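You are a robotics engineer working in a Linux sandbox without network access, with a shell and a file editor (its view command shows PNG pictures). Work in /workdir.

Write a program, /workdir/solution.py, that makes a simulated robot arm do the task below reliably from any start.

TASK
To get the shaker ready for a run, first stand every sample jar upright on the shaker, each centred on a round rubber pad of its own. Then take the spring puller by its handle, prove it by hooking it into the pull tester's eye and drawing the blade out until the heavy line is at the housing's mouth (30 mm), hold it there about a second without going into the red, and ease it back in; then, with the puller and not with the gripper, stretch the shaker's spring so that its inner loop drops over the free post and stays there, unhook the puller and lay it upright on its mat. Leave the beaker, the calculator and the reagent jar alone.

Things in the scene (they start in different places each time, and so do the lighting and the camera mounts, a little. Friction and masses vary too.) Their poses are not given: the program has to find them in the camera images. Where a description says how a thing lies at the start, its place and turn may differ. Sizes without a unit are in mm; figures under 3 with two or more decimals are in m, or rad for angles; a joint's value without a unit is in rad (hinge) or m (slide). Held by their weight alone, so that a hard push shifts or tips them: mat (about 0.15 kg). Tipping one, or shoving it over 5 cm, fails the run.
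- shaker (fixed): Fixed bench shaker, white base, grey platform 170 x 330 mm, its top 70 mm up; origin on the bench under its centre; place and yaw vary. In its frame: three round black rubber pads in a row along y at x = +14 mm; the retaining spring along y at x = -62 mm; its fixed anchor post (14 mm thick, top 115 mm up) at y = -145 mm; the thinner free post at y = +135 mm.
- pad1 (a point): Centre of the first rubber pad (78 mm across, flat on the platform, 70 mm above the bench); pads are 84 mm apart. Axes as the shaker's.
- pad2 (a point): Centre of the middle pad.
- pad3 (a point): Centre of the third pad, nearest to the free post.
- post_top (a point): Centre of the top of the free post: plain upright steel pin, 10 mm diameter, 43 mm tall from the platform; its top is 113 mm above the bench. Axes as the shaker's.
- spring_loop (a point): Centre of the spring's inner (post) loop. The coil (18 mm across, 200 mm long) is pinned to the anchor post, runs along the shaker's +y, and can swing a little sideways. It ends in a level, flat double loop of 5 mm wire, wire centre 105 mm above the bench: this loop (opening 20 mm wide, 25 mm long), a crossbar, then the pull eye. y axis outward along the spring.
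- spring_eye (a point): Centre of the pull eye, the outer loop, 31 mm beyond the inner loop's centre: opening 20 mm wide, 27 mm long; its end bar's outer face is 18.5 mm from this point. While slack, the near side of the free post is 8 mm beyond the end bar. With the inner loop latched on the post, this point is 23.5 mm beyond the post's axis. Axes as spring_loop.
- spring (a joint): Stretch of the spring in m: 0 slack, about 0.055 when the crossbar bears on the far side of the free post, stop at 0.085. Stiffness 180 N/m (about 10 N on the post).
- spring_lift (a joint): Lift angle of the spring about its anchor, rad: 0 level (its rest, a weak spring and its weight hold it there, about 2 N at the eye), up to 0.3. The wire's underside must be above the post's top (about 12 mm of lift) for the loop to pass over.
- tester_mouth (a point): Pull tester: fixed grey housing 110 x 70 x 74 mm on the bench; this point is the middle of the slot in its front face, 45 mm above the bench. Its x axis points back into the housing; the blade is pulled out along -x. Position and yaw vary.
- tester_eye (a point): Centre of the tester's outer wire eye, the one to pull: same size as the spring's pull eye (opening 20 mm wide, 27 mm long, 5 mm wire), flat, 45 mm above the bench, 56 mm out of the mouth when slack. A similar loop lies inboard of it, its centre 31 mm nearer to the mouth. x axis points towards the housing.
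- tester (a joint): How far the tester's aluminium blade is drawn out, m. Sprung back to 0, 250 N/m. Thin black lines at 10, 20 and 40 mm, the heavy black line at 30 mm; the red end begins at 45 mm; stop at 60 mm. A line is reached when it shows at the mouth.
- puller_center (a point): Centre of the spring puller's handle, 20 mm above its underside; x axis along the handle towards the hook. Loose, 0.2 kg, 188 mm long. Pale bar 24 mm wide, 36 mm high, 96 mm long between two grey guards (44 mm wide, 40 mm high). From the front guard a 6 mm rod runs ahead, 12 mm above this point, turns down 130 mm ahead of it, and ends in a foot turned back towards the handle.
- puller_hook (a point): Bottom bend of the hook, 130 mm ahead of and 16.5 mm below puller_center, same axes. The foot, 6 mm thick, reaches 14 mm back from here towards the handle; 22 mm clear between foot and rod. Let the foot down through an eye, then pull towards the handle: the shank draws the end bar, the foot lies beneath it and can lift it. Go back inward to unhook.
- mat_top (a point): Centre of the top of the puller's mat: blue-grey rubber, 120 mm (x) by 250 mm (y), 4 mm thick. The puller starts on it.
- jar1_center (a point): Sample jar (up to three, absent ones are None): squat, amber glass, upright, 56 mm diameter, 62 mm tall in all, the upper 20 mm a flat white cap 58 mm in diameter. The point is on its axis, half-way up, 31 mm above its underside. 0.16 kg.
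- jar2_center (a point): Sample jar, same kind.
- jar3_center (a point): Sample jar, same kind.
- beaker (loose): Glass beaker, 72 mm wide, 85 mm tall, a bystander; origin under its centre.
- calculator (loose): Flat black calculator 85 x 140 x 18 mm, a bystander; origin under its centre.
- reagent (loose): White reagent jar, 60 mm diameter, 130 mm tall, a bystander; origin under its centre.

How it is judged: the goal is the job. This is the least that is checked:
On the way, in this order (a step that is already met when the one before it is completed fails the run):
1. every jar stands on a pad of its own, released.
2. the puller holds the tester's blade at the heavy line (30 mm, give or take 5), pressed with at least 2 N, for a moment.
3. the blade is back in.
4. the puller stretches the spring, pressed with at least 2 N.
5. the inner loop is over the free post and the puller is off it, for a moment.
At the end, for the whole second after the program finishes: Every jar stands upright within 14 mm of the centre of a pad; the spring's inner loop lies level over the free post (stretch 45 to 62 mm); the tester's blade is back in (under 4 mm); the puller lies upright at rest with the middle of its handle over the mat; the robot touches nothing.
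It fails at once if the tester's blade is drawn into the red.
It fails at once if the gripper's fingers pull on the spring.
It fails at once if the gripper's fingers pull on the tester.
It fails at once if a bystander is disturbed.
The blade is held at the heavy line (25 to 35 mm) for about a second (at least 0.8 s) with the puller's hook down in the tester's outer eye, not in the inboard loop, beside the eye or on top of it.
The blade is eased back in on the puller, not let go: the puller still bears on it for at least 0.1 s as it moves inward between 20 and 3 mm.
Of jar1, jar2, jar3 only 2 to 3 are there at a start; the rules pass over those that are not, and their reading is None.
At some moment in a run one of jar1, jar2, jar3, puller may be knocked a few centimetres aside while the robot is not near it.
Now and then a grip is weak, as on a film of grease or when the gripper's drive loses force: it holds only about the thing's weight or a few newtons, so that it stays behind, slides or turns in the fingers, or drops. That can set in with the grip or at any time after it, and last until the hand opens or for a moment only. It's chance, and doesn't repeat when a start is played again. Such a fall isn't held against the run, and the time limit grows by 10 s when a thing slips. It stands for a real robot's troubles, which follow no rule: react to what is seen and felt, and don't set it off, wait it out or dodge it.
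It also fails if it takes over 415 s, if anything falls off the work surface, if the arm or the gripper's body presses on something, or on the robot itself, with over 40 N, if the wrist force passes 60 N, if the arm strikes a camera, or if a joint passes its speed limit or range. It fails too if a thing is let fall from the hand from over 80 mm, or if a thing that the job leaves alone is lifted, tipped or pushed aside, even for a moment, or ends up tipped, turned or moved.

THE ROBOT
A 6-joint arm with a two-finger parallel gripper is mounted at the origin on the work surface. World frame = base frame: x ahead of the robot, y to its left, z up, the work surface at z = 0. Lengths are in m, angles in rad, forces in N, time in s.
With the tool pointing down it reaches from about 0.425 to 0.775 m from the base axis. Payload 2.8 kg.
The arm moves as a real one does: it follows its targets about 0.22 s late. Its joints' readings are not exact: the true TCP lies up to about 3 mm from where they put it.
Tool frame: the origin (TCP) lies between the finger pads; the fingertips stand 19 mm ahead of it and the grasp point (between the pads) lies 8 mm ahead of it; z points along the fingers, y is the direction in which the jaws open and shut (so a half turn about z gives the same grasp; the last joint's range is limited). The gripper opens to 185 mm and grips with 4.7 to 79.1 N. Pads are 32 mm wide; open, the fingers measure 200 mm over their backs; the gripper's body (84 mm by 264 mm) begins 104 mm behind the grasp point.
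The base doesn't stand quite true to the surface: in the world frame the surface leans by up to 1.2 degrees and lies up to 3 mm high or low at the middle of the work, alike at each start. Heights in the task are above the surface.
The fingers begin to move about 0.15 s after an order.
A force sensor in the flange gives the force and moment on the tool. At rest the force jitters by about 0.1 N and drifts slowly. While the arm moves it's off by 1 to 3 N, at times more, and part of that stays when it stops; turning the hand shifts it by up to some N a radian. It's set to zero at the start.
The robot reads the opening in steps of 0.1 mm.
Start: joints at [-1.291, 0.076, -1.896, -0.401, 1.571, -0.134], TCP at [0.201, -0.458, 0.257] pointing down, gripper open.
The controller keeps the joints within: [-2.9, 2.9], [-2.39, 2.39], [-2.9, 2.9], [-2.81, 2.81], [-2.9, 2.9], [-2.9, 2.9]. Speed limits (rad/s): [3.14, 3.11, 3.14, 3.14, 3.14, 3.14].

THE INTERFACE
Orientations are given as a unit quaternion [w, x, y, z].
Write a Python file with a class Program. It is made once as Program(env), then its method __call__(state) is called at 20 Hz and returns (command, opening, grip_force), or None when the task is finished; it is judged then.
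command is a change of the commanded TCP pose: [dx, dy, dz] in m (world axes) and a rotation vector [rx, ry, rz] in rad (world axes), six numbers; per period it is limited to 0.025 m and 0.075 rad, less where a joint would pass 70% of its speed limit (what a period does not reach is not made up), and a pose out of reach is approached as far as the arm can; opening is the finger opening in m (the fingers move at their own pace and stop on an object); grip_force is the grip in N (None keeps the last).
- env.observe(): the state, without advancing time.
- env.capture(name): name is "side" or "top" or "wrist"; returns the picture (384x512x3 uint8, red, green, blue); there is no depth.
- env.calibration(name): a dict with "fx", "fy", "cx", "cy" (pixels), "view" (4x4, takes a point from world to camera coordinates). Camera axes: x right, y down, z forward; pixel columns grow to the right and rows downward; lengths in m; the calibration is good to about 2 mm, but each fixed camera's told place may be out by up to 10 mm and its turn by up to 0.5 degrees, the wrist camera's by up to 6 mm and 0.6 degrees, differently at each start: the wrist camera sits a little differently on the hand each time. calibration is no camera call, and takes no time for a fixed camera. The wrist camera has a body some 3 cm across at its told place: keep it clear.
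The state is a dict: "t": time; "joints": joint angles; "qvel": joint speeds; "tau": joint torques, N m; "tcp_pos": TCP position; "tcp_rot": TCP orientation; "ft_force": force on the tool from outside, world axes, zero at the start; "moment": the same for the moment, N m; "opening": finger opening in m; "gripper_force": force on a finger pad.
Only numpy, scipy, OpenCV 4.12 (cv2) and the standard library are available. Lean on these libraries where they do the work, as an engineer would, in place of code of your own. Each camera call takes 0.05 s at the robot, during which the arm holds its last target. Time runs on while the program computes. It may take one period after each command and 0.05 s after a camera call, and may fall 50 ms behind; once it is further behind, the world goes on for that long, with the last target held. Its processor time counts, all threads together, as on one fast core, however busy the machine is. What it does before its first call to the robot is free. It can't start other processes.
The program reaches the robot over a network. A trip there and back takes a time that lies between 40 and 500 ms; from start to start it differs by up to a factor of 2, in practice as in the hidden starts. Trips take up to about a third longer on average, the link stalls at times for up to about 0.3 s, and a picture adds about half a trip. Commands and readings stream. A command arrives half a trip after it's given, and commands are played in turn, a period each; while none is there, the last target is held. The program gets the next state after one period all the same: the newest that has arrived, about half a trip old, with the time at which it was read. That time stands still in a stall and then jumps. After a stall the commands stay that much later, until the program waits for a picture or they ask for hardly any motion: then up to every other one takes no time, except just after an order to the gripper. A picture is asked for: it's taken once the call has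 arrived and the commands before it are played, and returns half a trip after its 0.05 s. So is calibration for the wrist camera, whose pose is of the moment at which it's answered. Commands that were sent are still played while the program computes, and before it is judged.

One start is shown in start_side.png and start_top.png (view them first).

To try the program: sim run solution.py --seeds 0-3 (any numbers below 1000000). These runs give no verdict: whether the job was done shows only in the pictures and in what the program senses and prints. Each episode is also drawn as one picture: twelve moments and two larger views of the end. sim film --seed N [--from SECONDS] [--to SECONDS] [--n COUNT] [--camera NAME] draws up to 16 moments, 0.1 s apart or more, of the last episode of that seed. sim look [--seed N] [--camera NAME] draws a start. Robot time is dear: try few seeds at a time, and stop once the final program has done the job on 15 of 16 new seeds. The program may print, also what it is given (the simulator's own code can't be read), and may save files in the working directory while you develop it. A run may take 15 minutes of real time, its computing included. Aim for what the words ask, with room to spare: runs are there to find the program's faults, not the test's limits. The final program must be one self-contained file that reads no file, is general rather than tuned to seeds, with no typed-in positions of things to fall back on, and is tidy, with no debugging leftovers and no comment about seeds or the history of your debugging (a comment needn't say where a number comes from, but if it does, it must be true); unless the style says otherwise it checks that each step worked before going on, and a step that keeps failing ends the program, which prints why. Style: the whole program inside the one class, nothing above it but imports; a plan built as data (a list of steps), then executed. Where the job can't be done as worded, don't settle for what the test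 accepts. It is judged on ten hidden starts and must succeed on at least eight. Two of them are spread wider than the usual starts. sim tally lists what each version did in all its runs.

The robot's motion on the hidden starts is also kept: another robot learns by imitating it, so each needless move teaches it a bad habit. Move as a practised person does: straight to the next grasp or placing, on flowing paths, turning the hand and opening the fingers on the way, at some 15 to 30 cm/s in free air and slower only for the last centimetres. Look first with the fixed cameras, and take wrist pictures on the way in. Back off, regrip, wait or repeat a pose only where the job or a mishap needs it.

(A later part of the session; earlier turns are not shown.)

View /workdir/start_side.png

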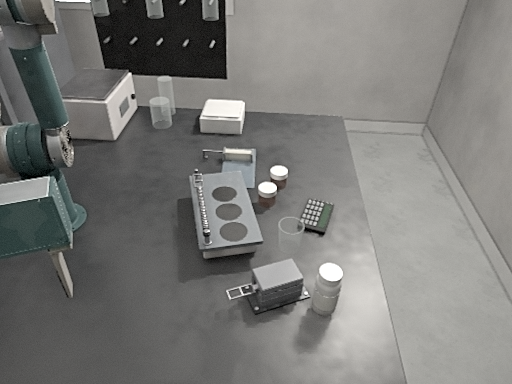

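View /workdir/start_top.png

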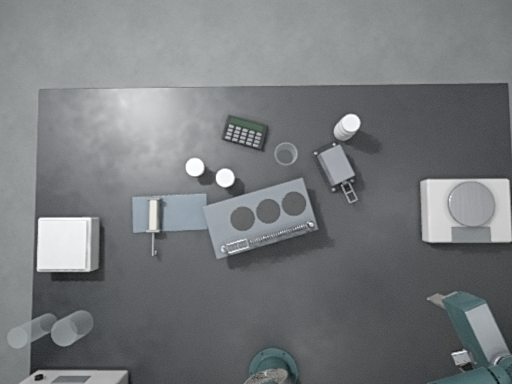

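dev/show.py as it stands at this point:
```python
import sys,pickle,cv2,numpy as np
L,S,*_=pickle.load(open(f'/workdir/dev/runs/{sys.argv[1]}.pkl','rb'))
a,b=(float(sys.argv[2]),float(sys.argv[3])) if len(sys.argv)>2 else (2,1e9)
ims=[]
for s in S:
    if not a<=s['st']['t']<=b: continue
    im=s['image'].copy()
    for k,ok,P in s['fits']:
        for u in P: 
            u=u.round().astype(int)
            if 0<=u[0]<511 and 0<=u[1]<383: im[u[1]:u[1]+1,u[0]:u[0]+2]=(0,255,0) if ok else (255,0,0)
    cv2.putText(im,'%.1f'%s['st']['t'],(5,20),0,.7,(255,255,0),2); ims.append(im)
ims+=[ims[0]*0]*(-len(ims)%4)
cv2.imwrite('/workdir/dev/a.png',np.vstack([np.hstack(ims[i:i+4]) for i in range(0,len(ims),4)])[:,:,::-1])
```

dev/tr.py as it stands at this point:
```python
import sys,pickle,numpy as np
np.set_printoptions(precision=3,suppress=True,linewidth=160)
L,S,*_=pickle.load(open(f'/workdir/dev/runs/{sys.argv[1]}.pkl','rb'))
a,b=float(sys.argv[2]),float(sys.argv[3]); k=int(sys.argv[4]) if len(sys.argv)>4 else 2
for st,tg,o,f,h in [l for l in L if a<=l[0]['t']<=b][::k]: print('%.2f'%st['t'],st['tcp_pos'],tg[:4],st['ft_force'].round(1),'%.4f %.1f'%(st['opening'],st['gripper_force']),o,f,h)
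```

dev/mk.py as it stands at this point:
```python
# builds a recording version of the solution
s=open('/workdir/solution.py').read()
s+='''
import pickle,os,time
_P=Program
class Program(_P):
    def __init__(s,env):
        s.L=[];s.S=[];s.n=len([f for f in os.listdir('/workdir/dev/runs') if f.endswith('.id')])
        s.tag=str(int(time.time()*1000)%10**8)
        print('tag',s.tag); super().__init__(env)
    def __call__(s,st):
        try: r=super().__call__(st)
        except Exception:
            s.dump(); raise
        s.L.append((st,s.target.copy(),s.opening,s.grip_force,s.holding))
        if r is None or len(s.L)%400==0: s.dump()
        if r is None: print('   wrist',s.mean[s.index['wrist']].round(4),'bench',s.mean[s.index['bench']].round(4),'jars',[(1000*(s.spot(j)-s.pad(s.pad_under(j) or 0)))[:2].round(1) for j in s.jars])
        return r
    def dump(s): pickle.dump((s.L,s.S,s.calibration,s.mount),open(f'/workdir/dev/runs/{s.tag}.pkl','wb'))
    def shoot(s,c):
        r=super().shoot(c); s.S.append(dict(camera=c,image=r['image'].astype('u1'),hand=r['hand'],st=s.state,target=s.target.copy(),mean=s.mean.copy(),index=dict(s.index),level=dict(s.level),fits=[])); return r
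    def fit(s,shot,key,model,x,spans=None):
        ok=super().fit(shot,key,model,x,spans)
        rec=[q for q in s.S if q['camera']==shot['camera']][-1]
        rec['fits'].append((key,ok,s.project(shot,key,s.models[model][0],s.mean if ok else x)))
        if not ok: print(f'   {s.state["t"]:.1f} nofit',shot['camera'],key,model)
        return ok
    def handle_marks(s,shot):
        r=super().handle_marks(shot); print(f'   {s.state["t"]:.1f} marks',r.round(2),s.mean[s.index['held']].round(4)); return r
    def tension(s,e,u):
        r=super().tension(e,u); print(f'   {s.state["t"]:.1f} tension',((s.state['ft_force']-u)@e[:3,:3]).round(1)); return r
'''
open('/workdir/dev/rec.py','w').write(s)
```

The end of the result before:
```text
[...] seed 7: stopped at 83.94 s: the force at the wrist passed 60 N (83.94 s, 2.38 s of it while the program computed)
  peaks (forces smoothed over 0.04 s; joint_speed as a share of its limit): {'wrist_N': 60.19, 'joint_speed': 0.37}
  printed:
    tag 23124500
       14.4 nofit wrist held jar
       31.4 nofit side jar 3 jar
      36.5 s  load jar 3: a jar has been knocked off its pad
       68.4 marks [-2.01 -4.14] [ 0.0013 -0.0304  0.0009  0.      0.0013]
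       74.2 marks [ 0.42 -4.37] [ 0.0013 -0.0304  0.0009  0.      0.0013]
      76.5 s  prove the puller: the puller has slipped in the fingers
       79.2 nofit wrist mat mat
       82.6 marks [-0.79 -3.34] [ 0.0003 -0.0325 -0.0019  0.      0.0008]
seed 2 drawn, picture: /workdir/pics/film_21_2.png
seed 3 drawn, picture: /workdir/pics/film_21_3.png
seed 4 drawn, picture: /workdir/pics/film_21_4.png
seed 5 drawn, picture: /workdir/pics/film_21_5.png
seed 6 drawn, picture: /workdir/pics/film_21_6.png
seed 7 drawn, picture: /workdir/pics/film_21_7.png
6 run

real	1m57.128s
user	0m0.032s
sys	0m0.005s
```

```bash
cd /workdir; sed -i "s|s.tag=str(int(time.time()\*1000)%10\*\*8)|s.tag=str(int(time.time())%10**5)+'_'+str(int(abs(env.calibration('top')['view'][0,3])*1e7)%1000)|" dev/mk.py; python3 dev/show.py 23113817 2 40; cp dev/a.png dev/b.png; python3 dev/show.py 23124500; python3 dev/tr.py 23124500 74 84 4
```

View /workdir/dev/b.png

View /workdir/dev/a.png

View /workdir/pics/film_21_7.png

```text
74.24 [ 0.442 -0.398  0.146] [ 0.441 -0.398  0.145  0.109] [-3.2  1.7 -2. ] 0.0239 50.0 0.0 15.0 puller
74.38 [ 0.442 -0.398  0.146] [ 0.424 -0.404  0.145  0.109] [-3.2  1.8 -1.9] 0.0239 50.0 0.0 15.0 puller
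74.54 [ 0.442 -0.398  0.146] [ 0.383 -0.42   0.145  0.109] [-3.2  1.7 -1.6] 0.0239 50.0 0.0 15.0 puller
74.72 [ 0.442 -0.398  0.146] [ 0.352 -0.431  0.135  0.109] [-3.2  1.7 -2. ] 0.0239 50.0 0.0 15.0 puller
74.85 [ 0.442 -0.398  0.146] [ 0.346 -0.433  0.11   0.109] [-3.1  1.8 -1.8] 0.0240 15.0 0.0 15.0 puller
75.20 [ 0.434 -0.403  0.146] [ 0.346 -0.433  0.082  0.109] [-2.3  1.7 -2. ] 0.0240 15.0 0.0 15.0 puller
75.40 [ 0.402 -0.414  0.145] [ 0.346 -0.432  0.056  0.109] [-1.9  1.2 -1.3] 0.0240 15.0 0.0 15.0 puller
75.61 [ 0.365 -0.428  0.141] [ 0.346 -0.432  0.039  0.109] [-4.3  0.8 -1.5] 0.0240 15.0 0.0 15.0 puller
75.75 [ 0.353 -0.434  0.132] [ 0.346 -0.432  0.028  0.109] [-3.9  1.4  0.3] 0.0240 15.0 0.0 15.0 puller
76.04 [ 0.347 -0.435  0.094] [ 0.346 -0.432  0.024  0.109] [-4.3  0.2 -1.4] 0.0240 15.0 0.0 15.0 puller
76.23 [ 0.346 -0.434  0.069] [ 0.346 -0.432  0.023  0.109] [-3.4  0.9 -1.9] 0.0240 15.0 0.052 15.0 None
76.43 [ 0.346 -0.434  0.048] [ 0.346 -0.432  0.023  0.109] [-4.   0.7 -1.9] 0.0240 15.0 0.052 15.0 None
76.63 [ 0.345 -0.433  0.034] [ 0.346 -0.432  0.027  0.109] [-3.7  1.5 -1.2] 0.0240 15.0 0.052 15.0 None
76.65 [ 0.345 -0.433  0.033] [ 0.346 -0.432  0.045  0.109] [-3.6  1.6 -1.9] 0.0240 15.0 0.052 15.0 None
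76.85 [ 0.345 -0.433  0.026] [ 0.346 -0.432  0.074  0.109] [-3.8  1.5 -1.3] 0.0240 15.0 0.052 15.0 None
77.23 [ 0.345 -0.433  0.025] [ 0.346 -0.433  0.102  0.109] [-3.7  1.7  0.4] 0.0515 0.0 0.052 15.0 None
77.40 [ 0.346 -0.433  0.025] [ 0.346 -0.433  0.128  0.109] [-3.7  1.8  0.6] 0.0519 0.0 0.052 15.0 None
```

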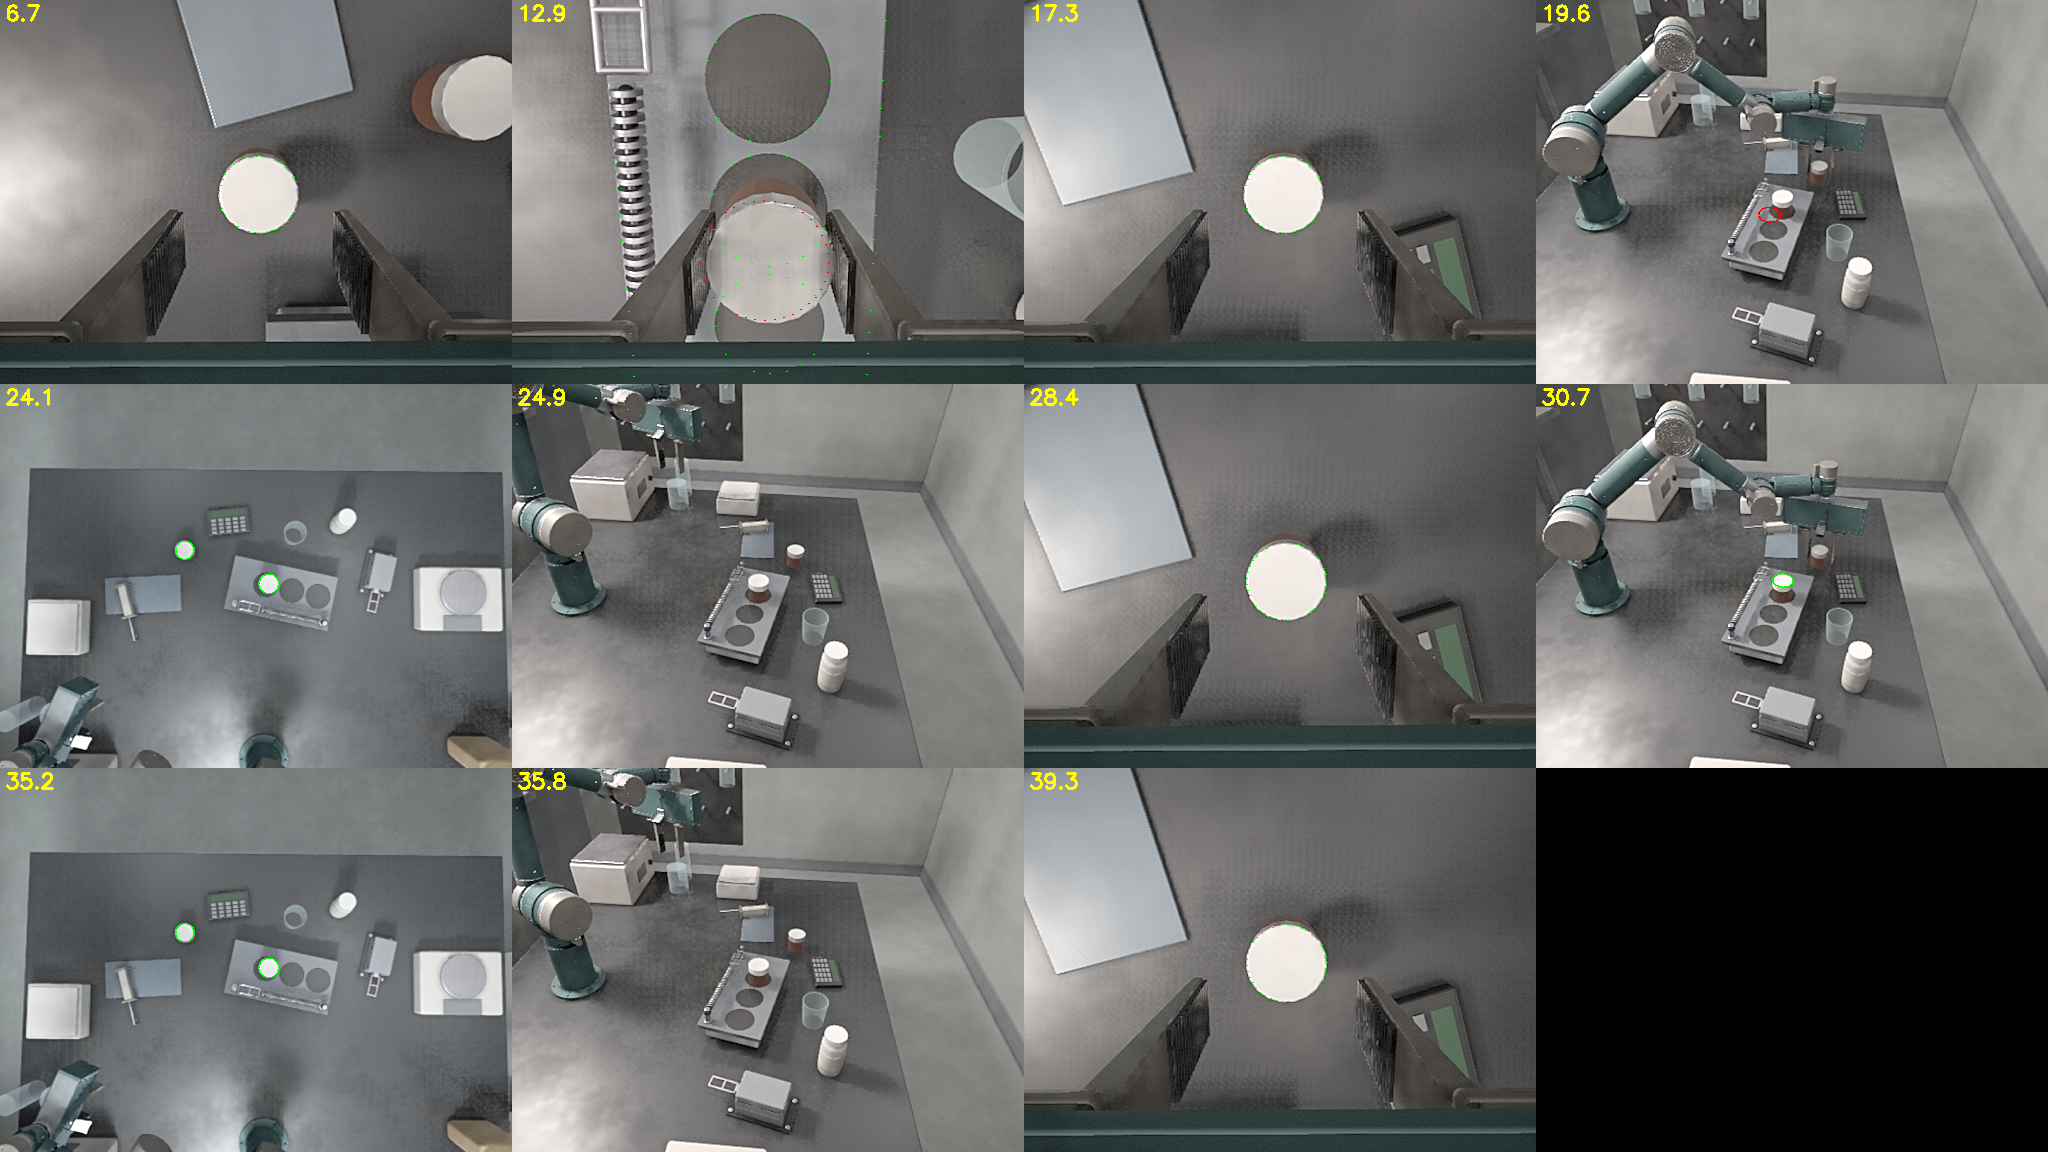

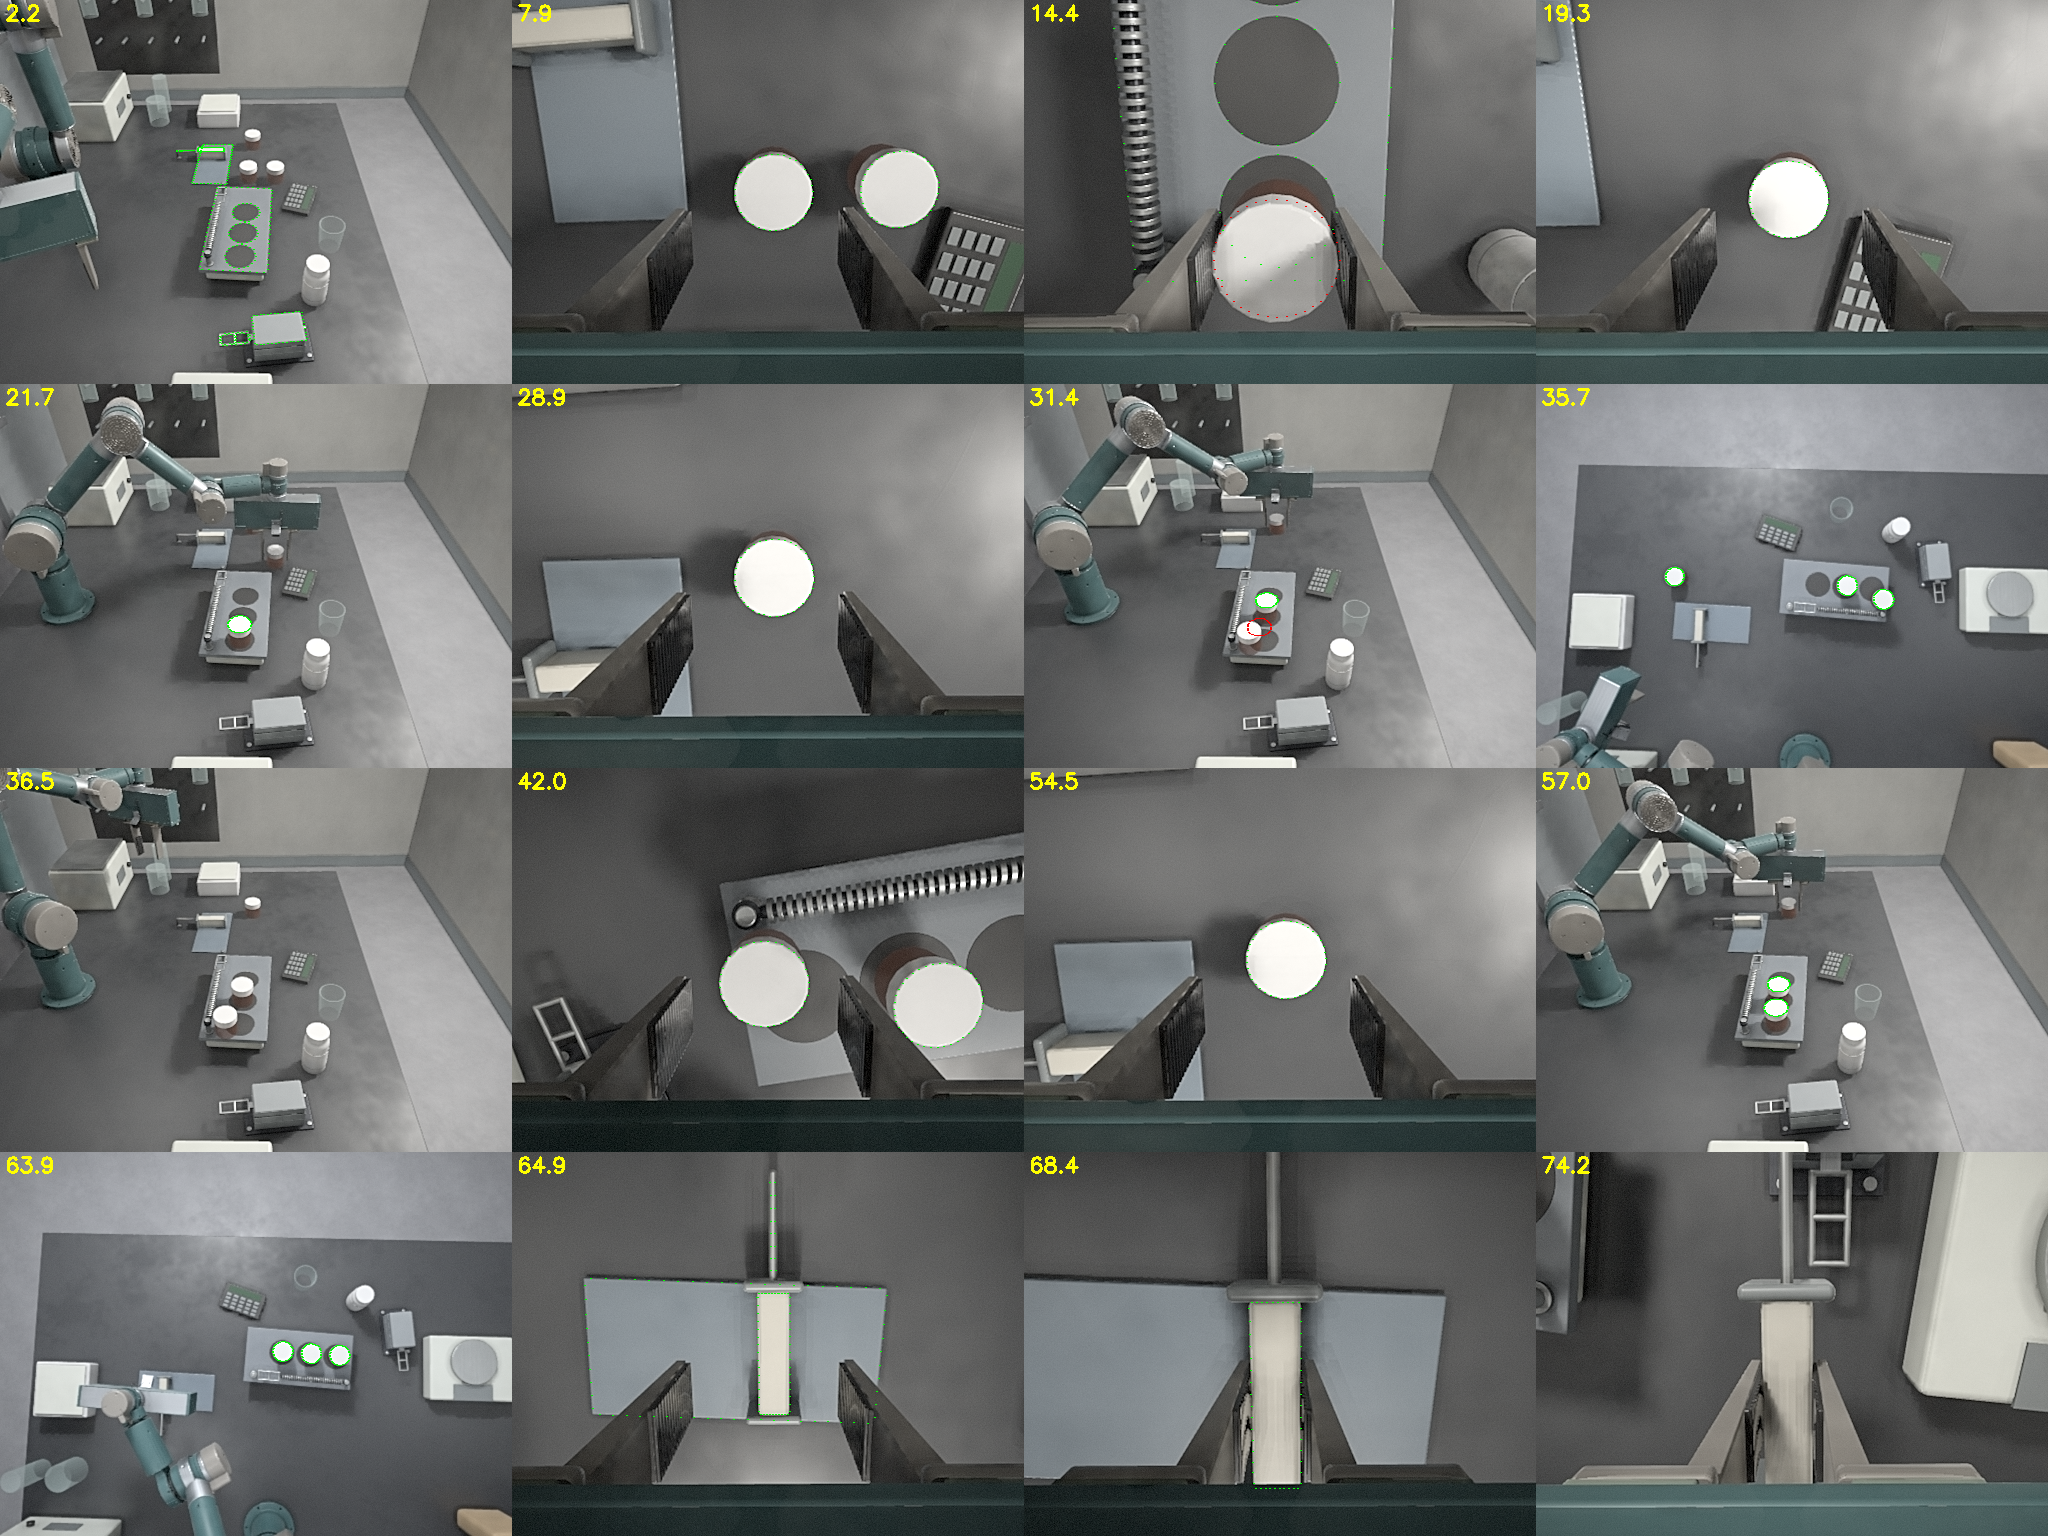

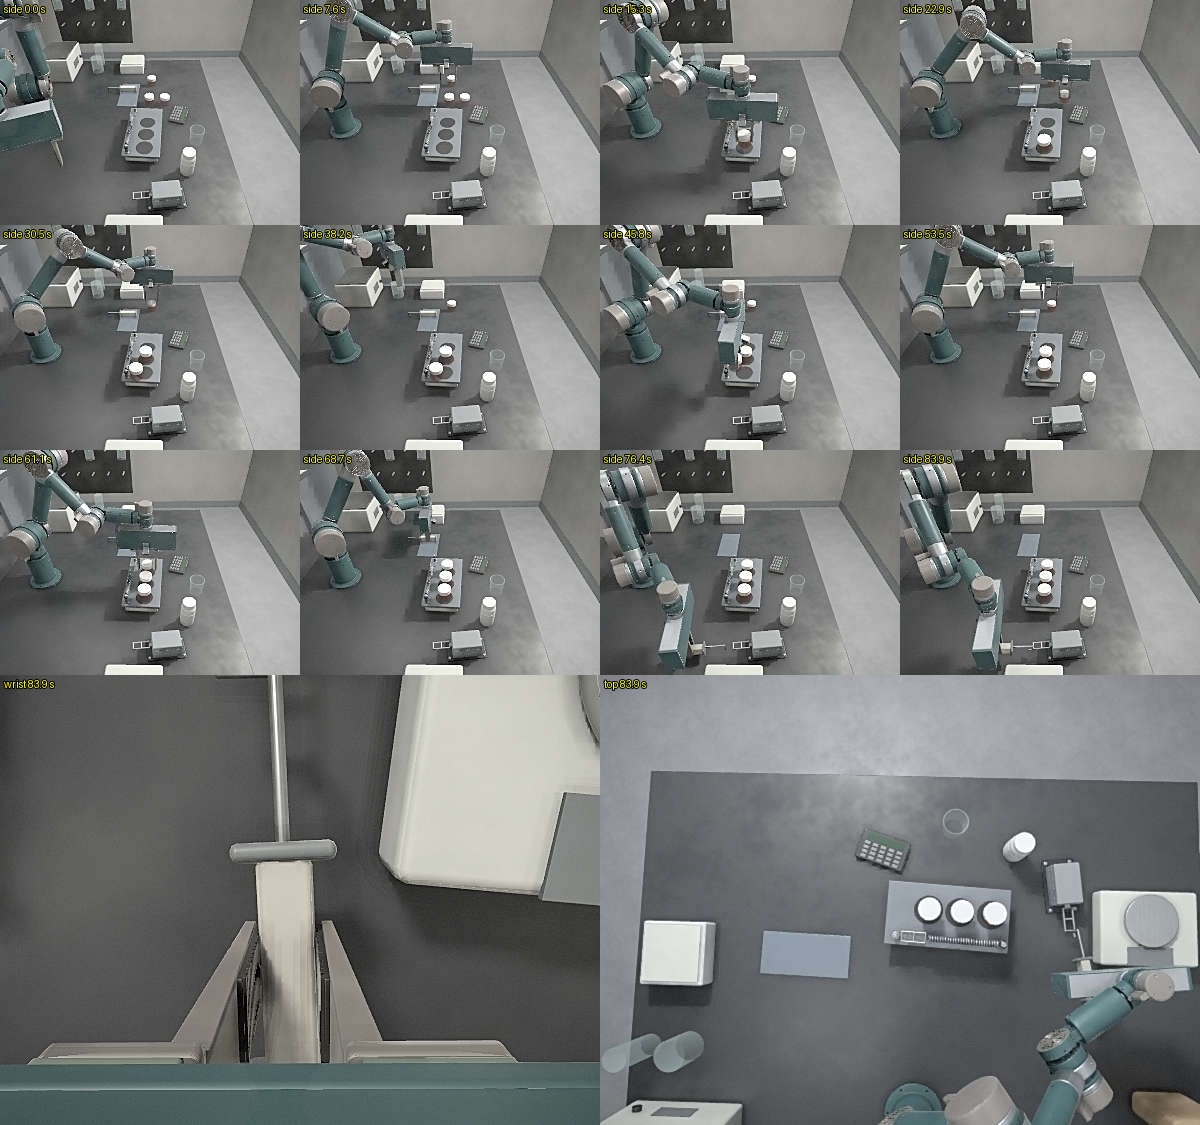

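```bash
cd /workdir/dev; cat > mm.py <<'E'
import pickle,numpy as np,cv2
np.set_printoptions(precision=3,suppress=True,linewidth=200)
rows=[]
for t in ('22863729','23069357','23124500'):
    L,S,*_=pickle.load(open(f'runs/{t}.pkl','rb')); r=[]
    for s in S:
        if s['camera']=='wrist' and s['st']['opening']<.03:
            im=s['image'][115:175,195:325]; r.append(cv2.resize(im,None,fx=3,fy=3,interpolation=cv2.INTER_CUBIC))
            g=s['image'][135:160,248:270].astype(float).mean((1,2)); print(t,g.round().astype(int))
    r+=[r[0]*0]*6; rows.append(np.hstack(r[:5]))
    # COM from moments
    A=[s['st'] for s in S if s['camera']=='wrist' and s['st']['opening']<.03]
cv2.imwrite('a.png',np.vstack(rows)[:,:,::-1])
L,P=pickle.load(open('ex.pkl','rb'))
a=np.mean([np.r_[l[0]['ft_force'],l[0]['moment']] for l in L if 28<l[0]['t']<29.5],0)
b=np.mean([np.r_[p[3]['ft_force'],p[3]['moment']] for p in P[11:14]],0); print(b-a)
E
python3 mm.py
```

View /workdir/dev/a.png

```text
22863729 [131 136 133 146 160 162 169 179 182 172 163 158 156 154 153 145 137 116  95 125 185 208 205 200 198]
22863729 [117 117 111 125 132 141 157 159 155 154 157 156 151 149 149 145 141 134 116 127 160 175 184 192 196]
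22863729 [112 112 113 132 140 148 163 165 164 166 167 162 158 157 155 150 145 139 117 131 167 182 191 197 201]
22863729 [ 94  96  92 107 114 114 117 117 117 117 114 111 109 107 106 104  98  94  76  78 113 129 132 136 139]
22863729 [106 107  99 117 128 131 137 138 139 138 134 131 127 126 124 119 116 107  92 106 131 140 144 148 150]
23069357 [ 88  88  88  88  90  92  88  82  75  66  69  76  83  94 101 111 115 116 121 124 125 128 130 132 132]
23069357 [157 154 152 151 148 140 130 121 101  81  92 158 186 184 186 190 191 191 192 194 193 193 194 195 195]
23069357 [198 194 193 192 187 178 169 159 136 112 130 204 229 226 229 231 233 233 234 235 235 235 236 236 236]
23069357 [131 134 138 140 143 145 145 141 132 126 123 128 147 166 178 188 191 191 192 193 193 193 194 195 195]
23069357 [122 121 123 123 123 124 124 120 112 104 112 124 138 155 167 178 181 181 184 185 186 188 188 189 189]
23124500 [ 82  95 102 108 112 113 111 114 128 161 159 123 104  95 117 124 126 147 159 166 169 169 172 174 175]
23124500 [156 175 177 165 153 145 140 136 129 118 108  98  76  52 105 158 166 177 187 187 188 188 190 191 191]
[ 0.097 -0.256 -2.581  0.    -0.016 -0.003]
```

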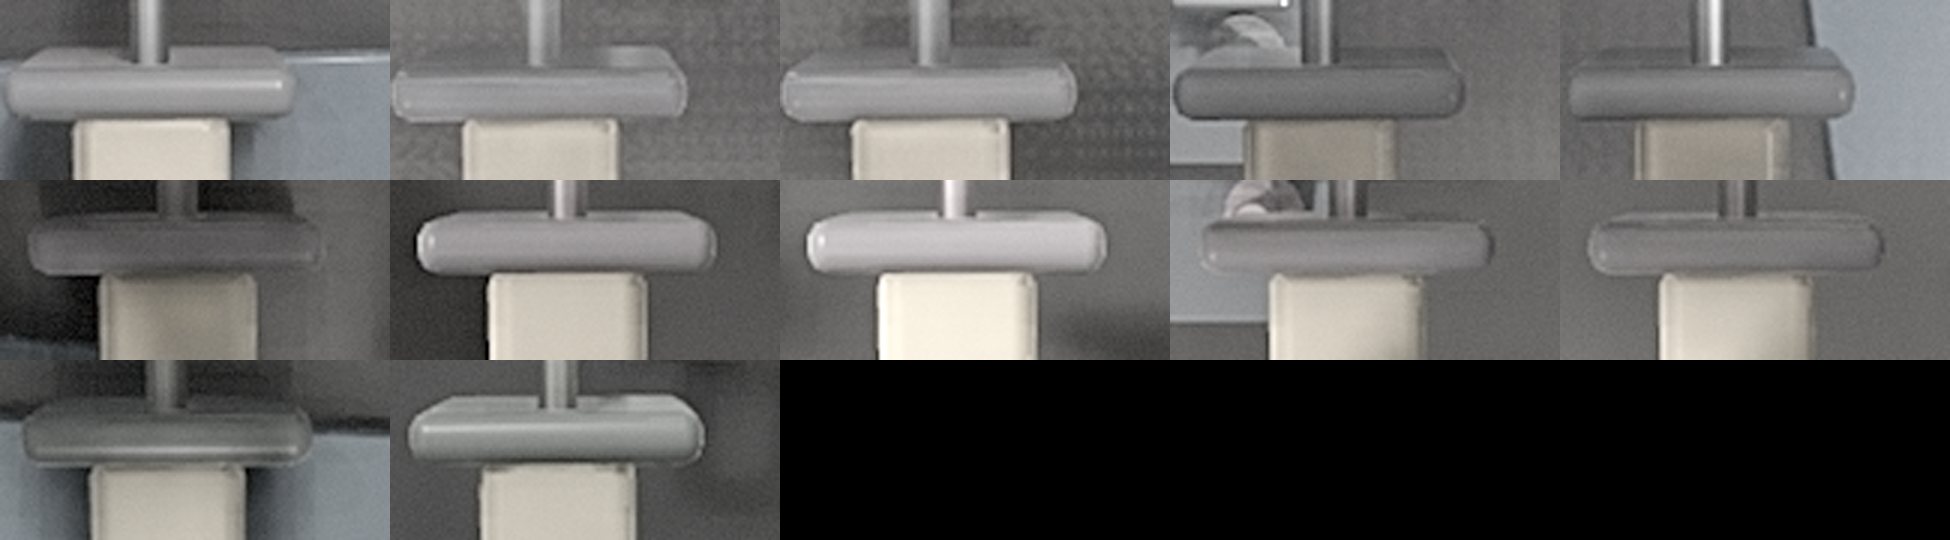

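```bash
cd /workdir/dev; cat > mm.py <<'E'
import pickle,numpy as np,cv2
from scipy.ndimage import gaussian_filter1d as G
np.set_printoptions(precision=3,suppress=True,linewidth=250)
L,P=pickle.load(open('ex.pkl','rb'))
sets=[[s['image'] for s in pickle.load(open(f'runs/{t}.pkl','rb'))[1] if s['camera']=='wrist' and s['st']['opening']<.03] for t in ('22863729','23069357','23124500')]+[[P[i][1] for i in (10,11,14,17)]]
for ims in sets:
  print()
  for im in ims:
    out=[]
    for a,b,sg in ((135,165,1),(322,352,-1)):
      p=cv2.resize(im[a:b,248:270].astype('f4').mean(1,keepdims=True),(1,300),interpolation=cv2.INTER_CUBIC)[:,0]
      c=(p[:,0]-p[:,2])/p.sum(1); g=G(c,12,order=1)*sg; l=G(p.mean(1),8,order=1)*sg; v=G(np.log(p.mean(1)),10,order=2)
      out+=[a+g.argmax()/10,round(g.max()*1e4),a+l.argmax()/10,a+v.argmax()/10]
    print(np.array(out), c[[20,100,280]])
E
python3 mm.py
```

```text

[152.7   6.  154.9 153.5 340.8  22.  340.4 341.6] [ 0.036  0.036 -0.075]
[153.2   6.  155.1 153.8 341.3  22.  340.7 341.8] [ 0.035  0.034 -0.07 ]
[153.2   6.  155.  153.8 341.2  23.  340.7 341.8] [ 0.034  0.033 -0.067]
[153.3   7.  155.2 153.9 342.4  34.  340.7 337.6] [ 0.032  0.032 -0.076]
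[153.2   6.  154.9 153.6 342.9 180.  340.7 337.7] [ 0.032  0.032 -0.077]

[144.9   6.  148.1 144.7 335.5  25.  334.1 335.6] [ 0.029  0.024 -0.083]
[143.7   8.  146.1 144.8 334.8  22.  333.9 335.2] [ 0.035  0.024 -0.078]
[143.8   6.  146.  144.7 334.8  20.  333.9 335.2] [ 0.033  0.023 -0.073]
[145.3   6.  147.6 145.9 335.3  23.  334.1 335.5] [ 0.033  0.026 -0.069]
[145.    6.  147.7 144.7 335.3  23.  334.1 335.5] [ 0.033  0.026 -0.072]

[149.6   5.  143.6 148.  332.7 118.  332.2 329.6] [ 0.027  0.012 -0.091]
[147.4   9.  149.6 148.3 332.4  23.  331.8 333.1] [ 0.034 -0.015 -0.074]

[148.6   7.  150.9 149.5 340.8  16.  338.3 339.6] [ 0.039  0.038 -0.066]
[148.7   7.  150.9 149.5 347.6  13.  338.3 339.6] [ 0.037  0.037 -0.064]
[149.7   6.  151.7 135.  340.9  25.  338.6 339.7] [ 0.033  0.033 -0.052]
[149.6   7.  152.  150.4 340.8  37.  338.6 339.7] [ 0.033  0.033 -0.067]
/workdir/dev/mm.py:12: RuntimeWarning: invalid value encountered in log
  c=(p[:,0]-p[:,2])/p.sum(1); g=G(c,12,order=1)*sg; l=G(p.mean(1),8,order=1)*sg; v=G(np.log(p.mean(1)),10,order=2)
```

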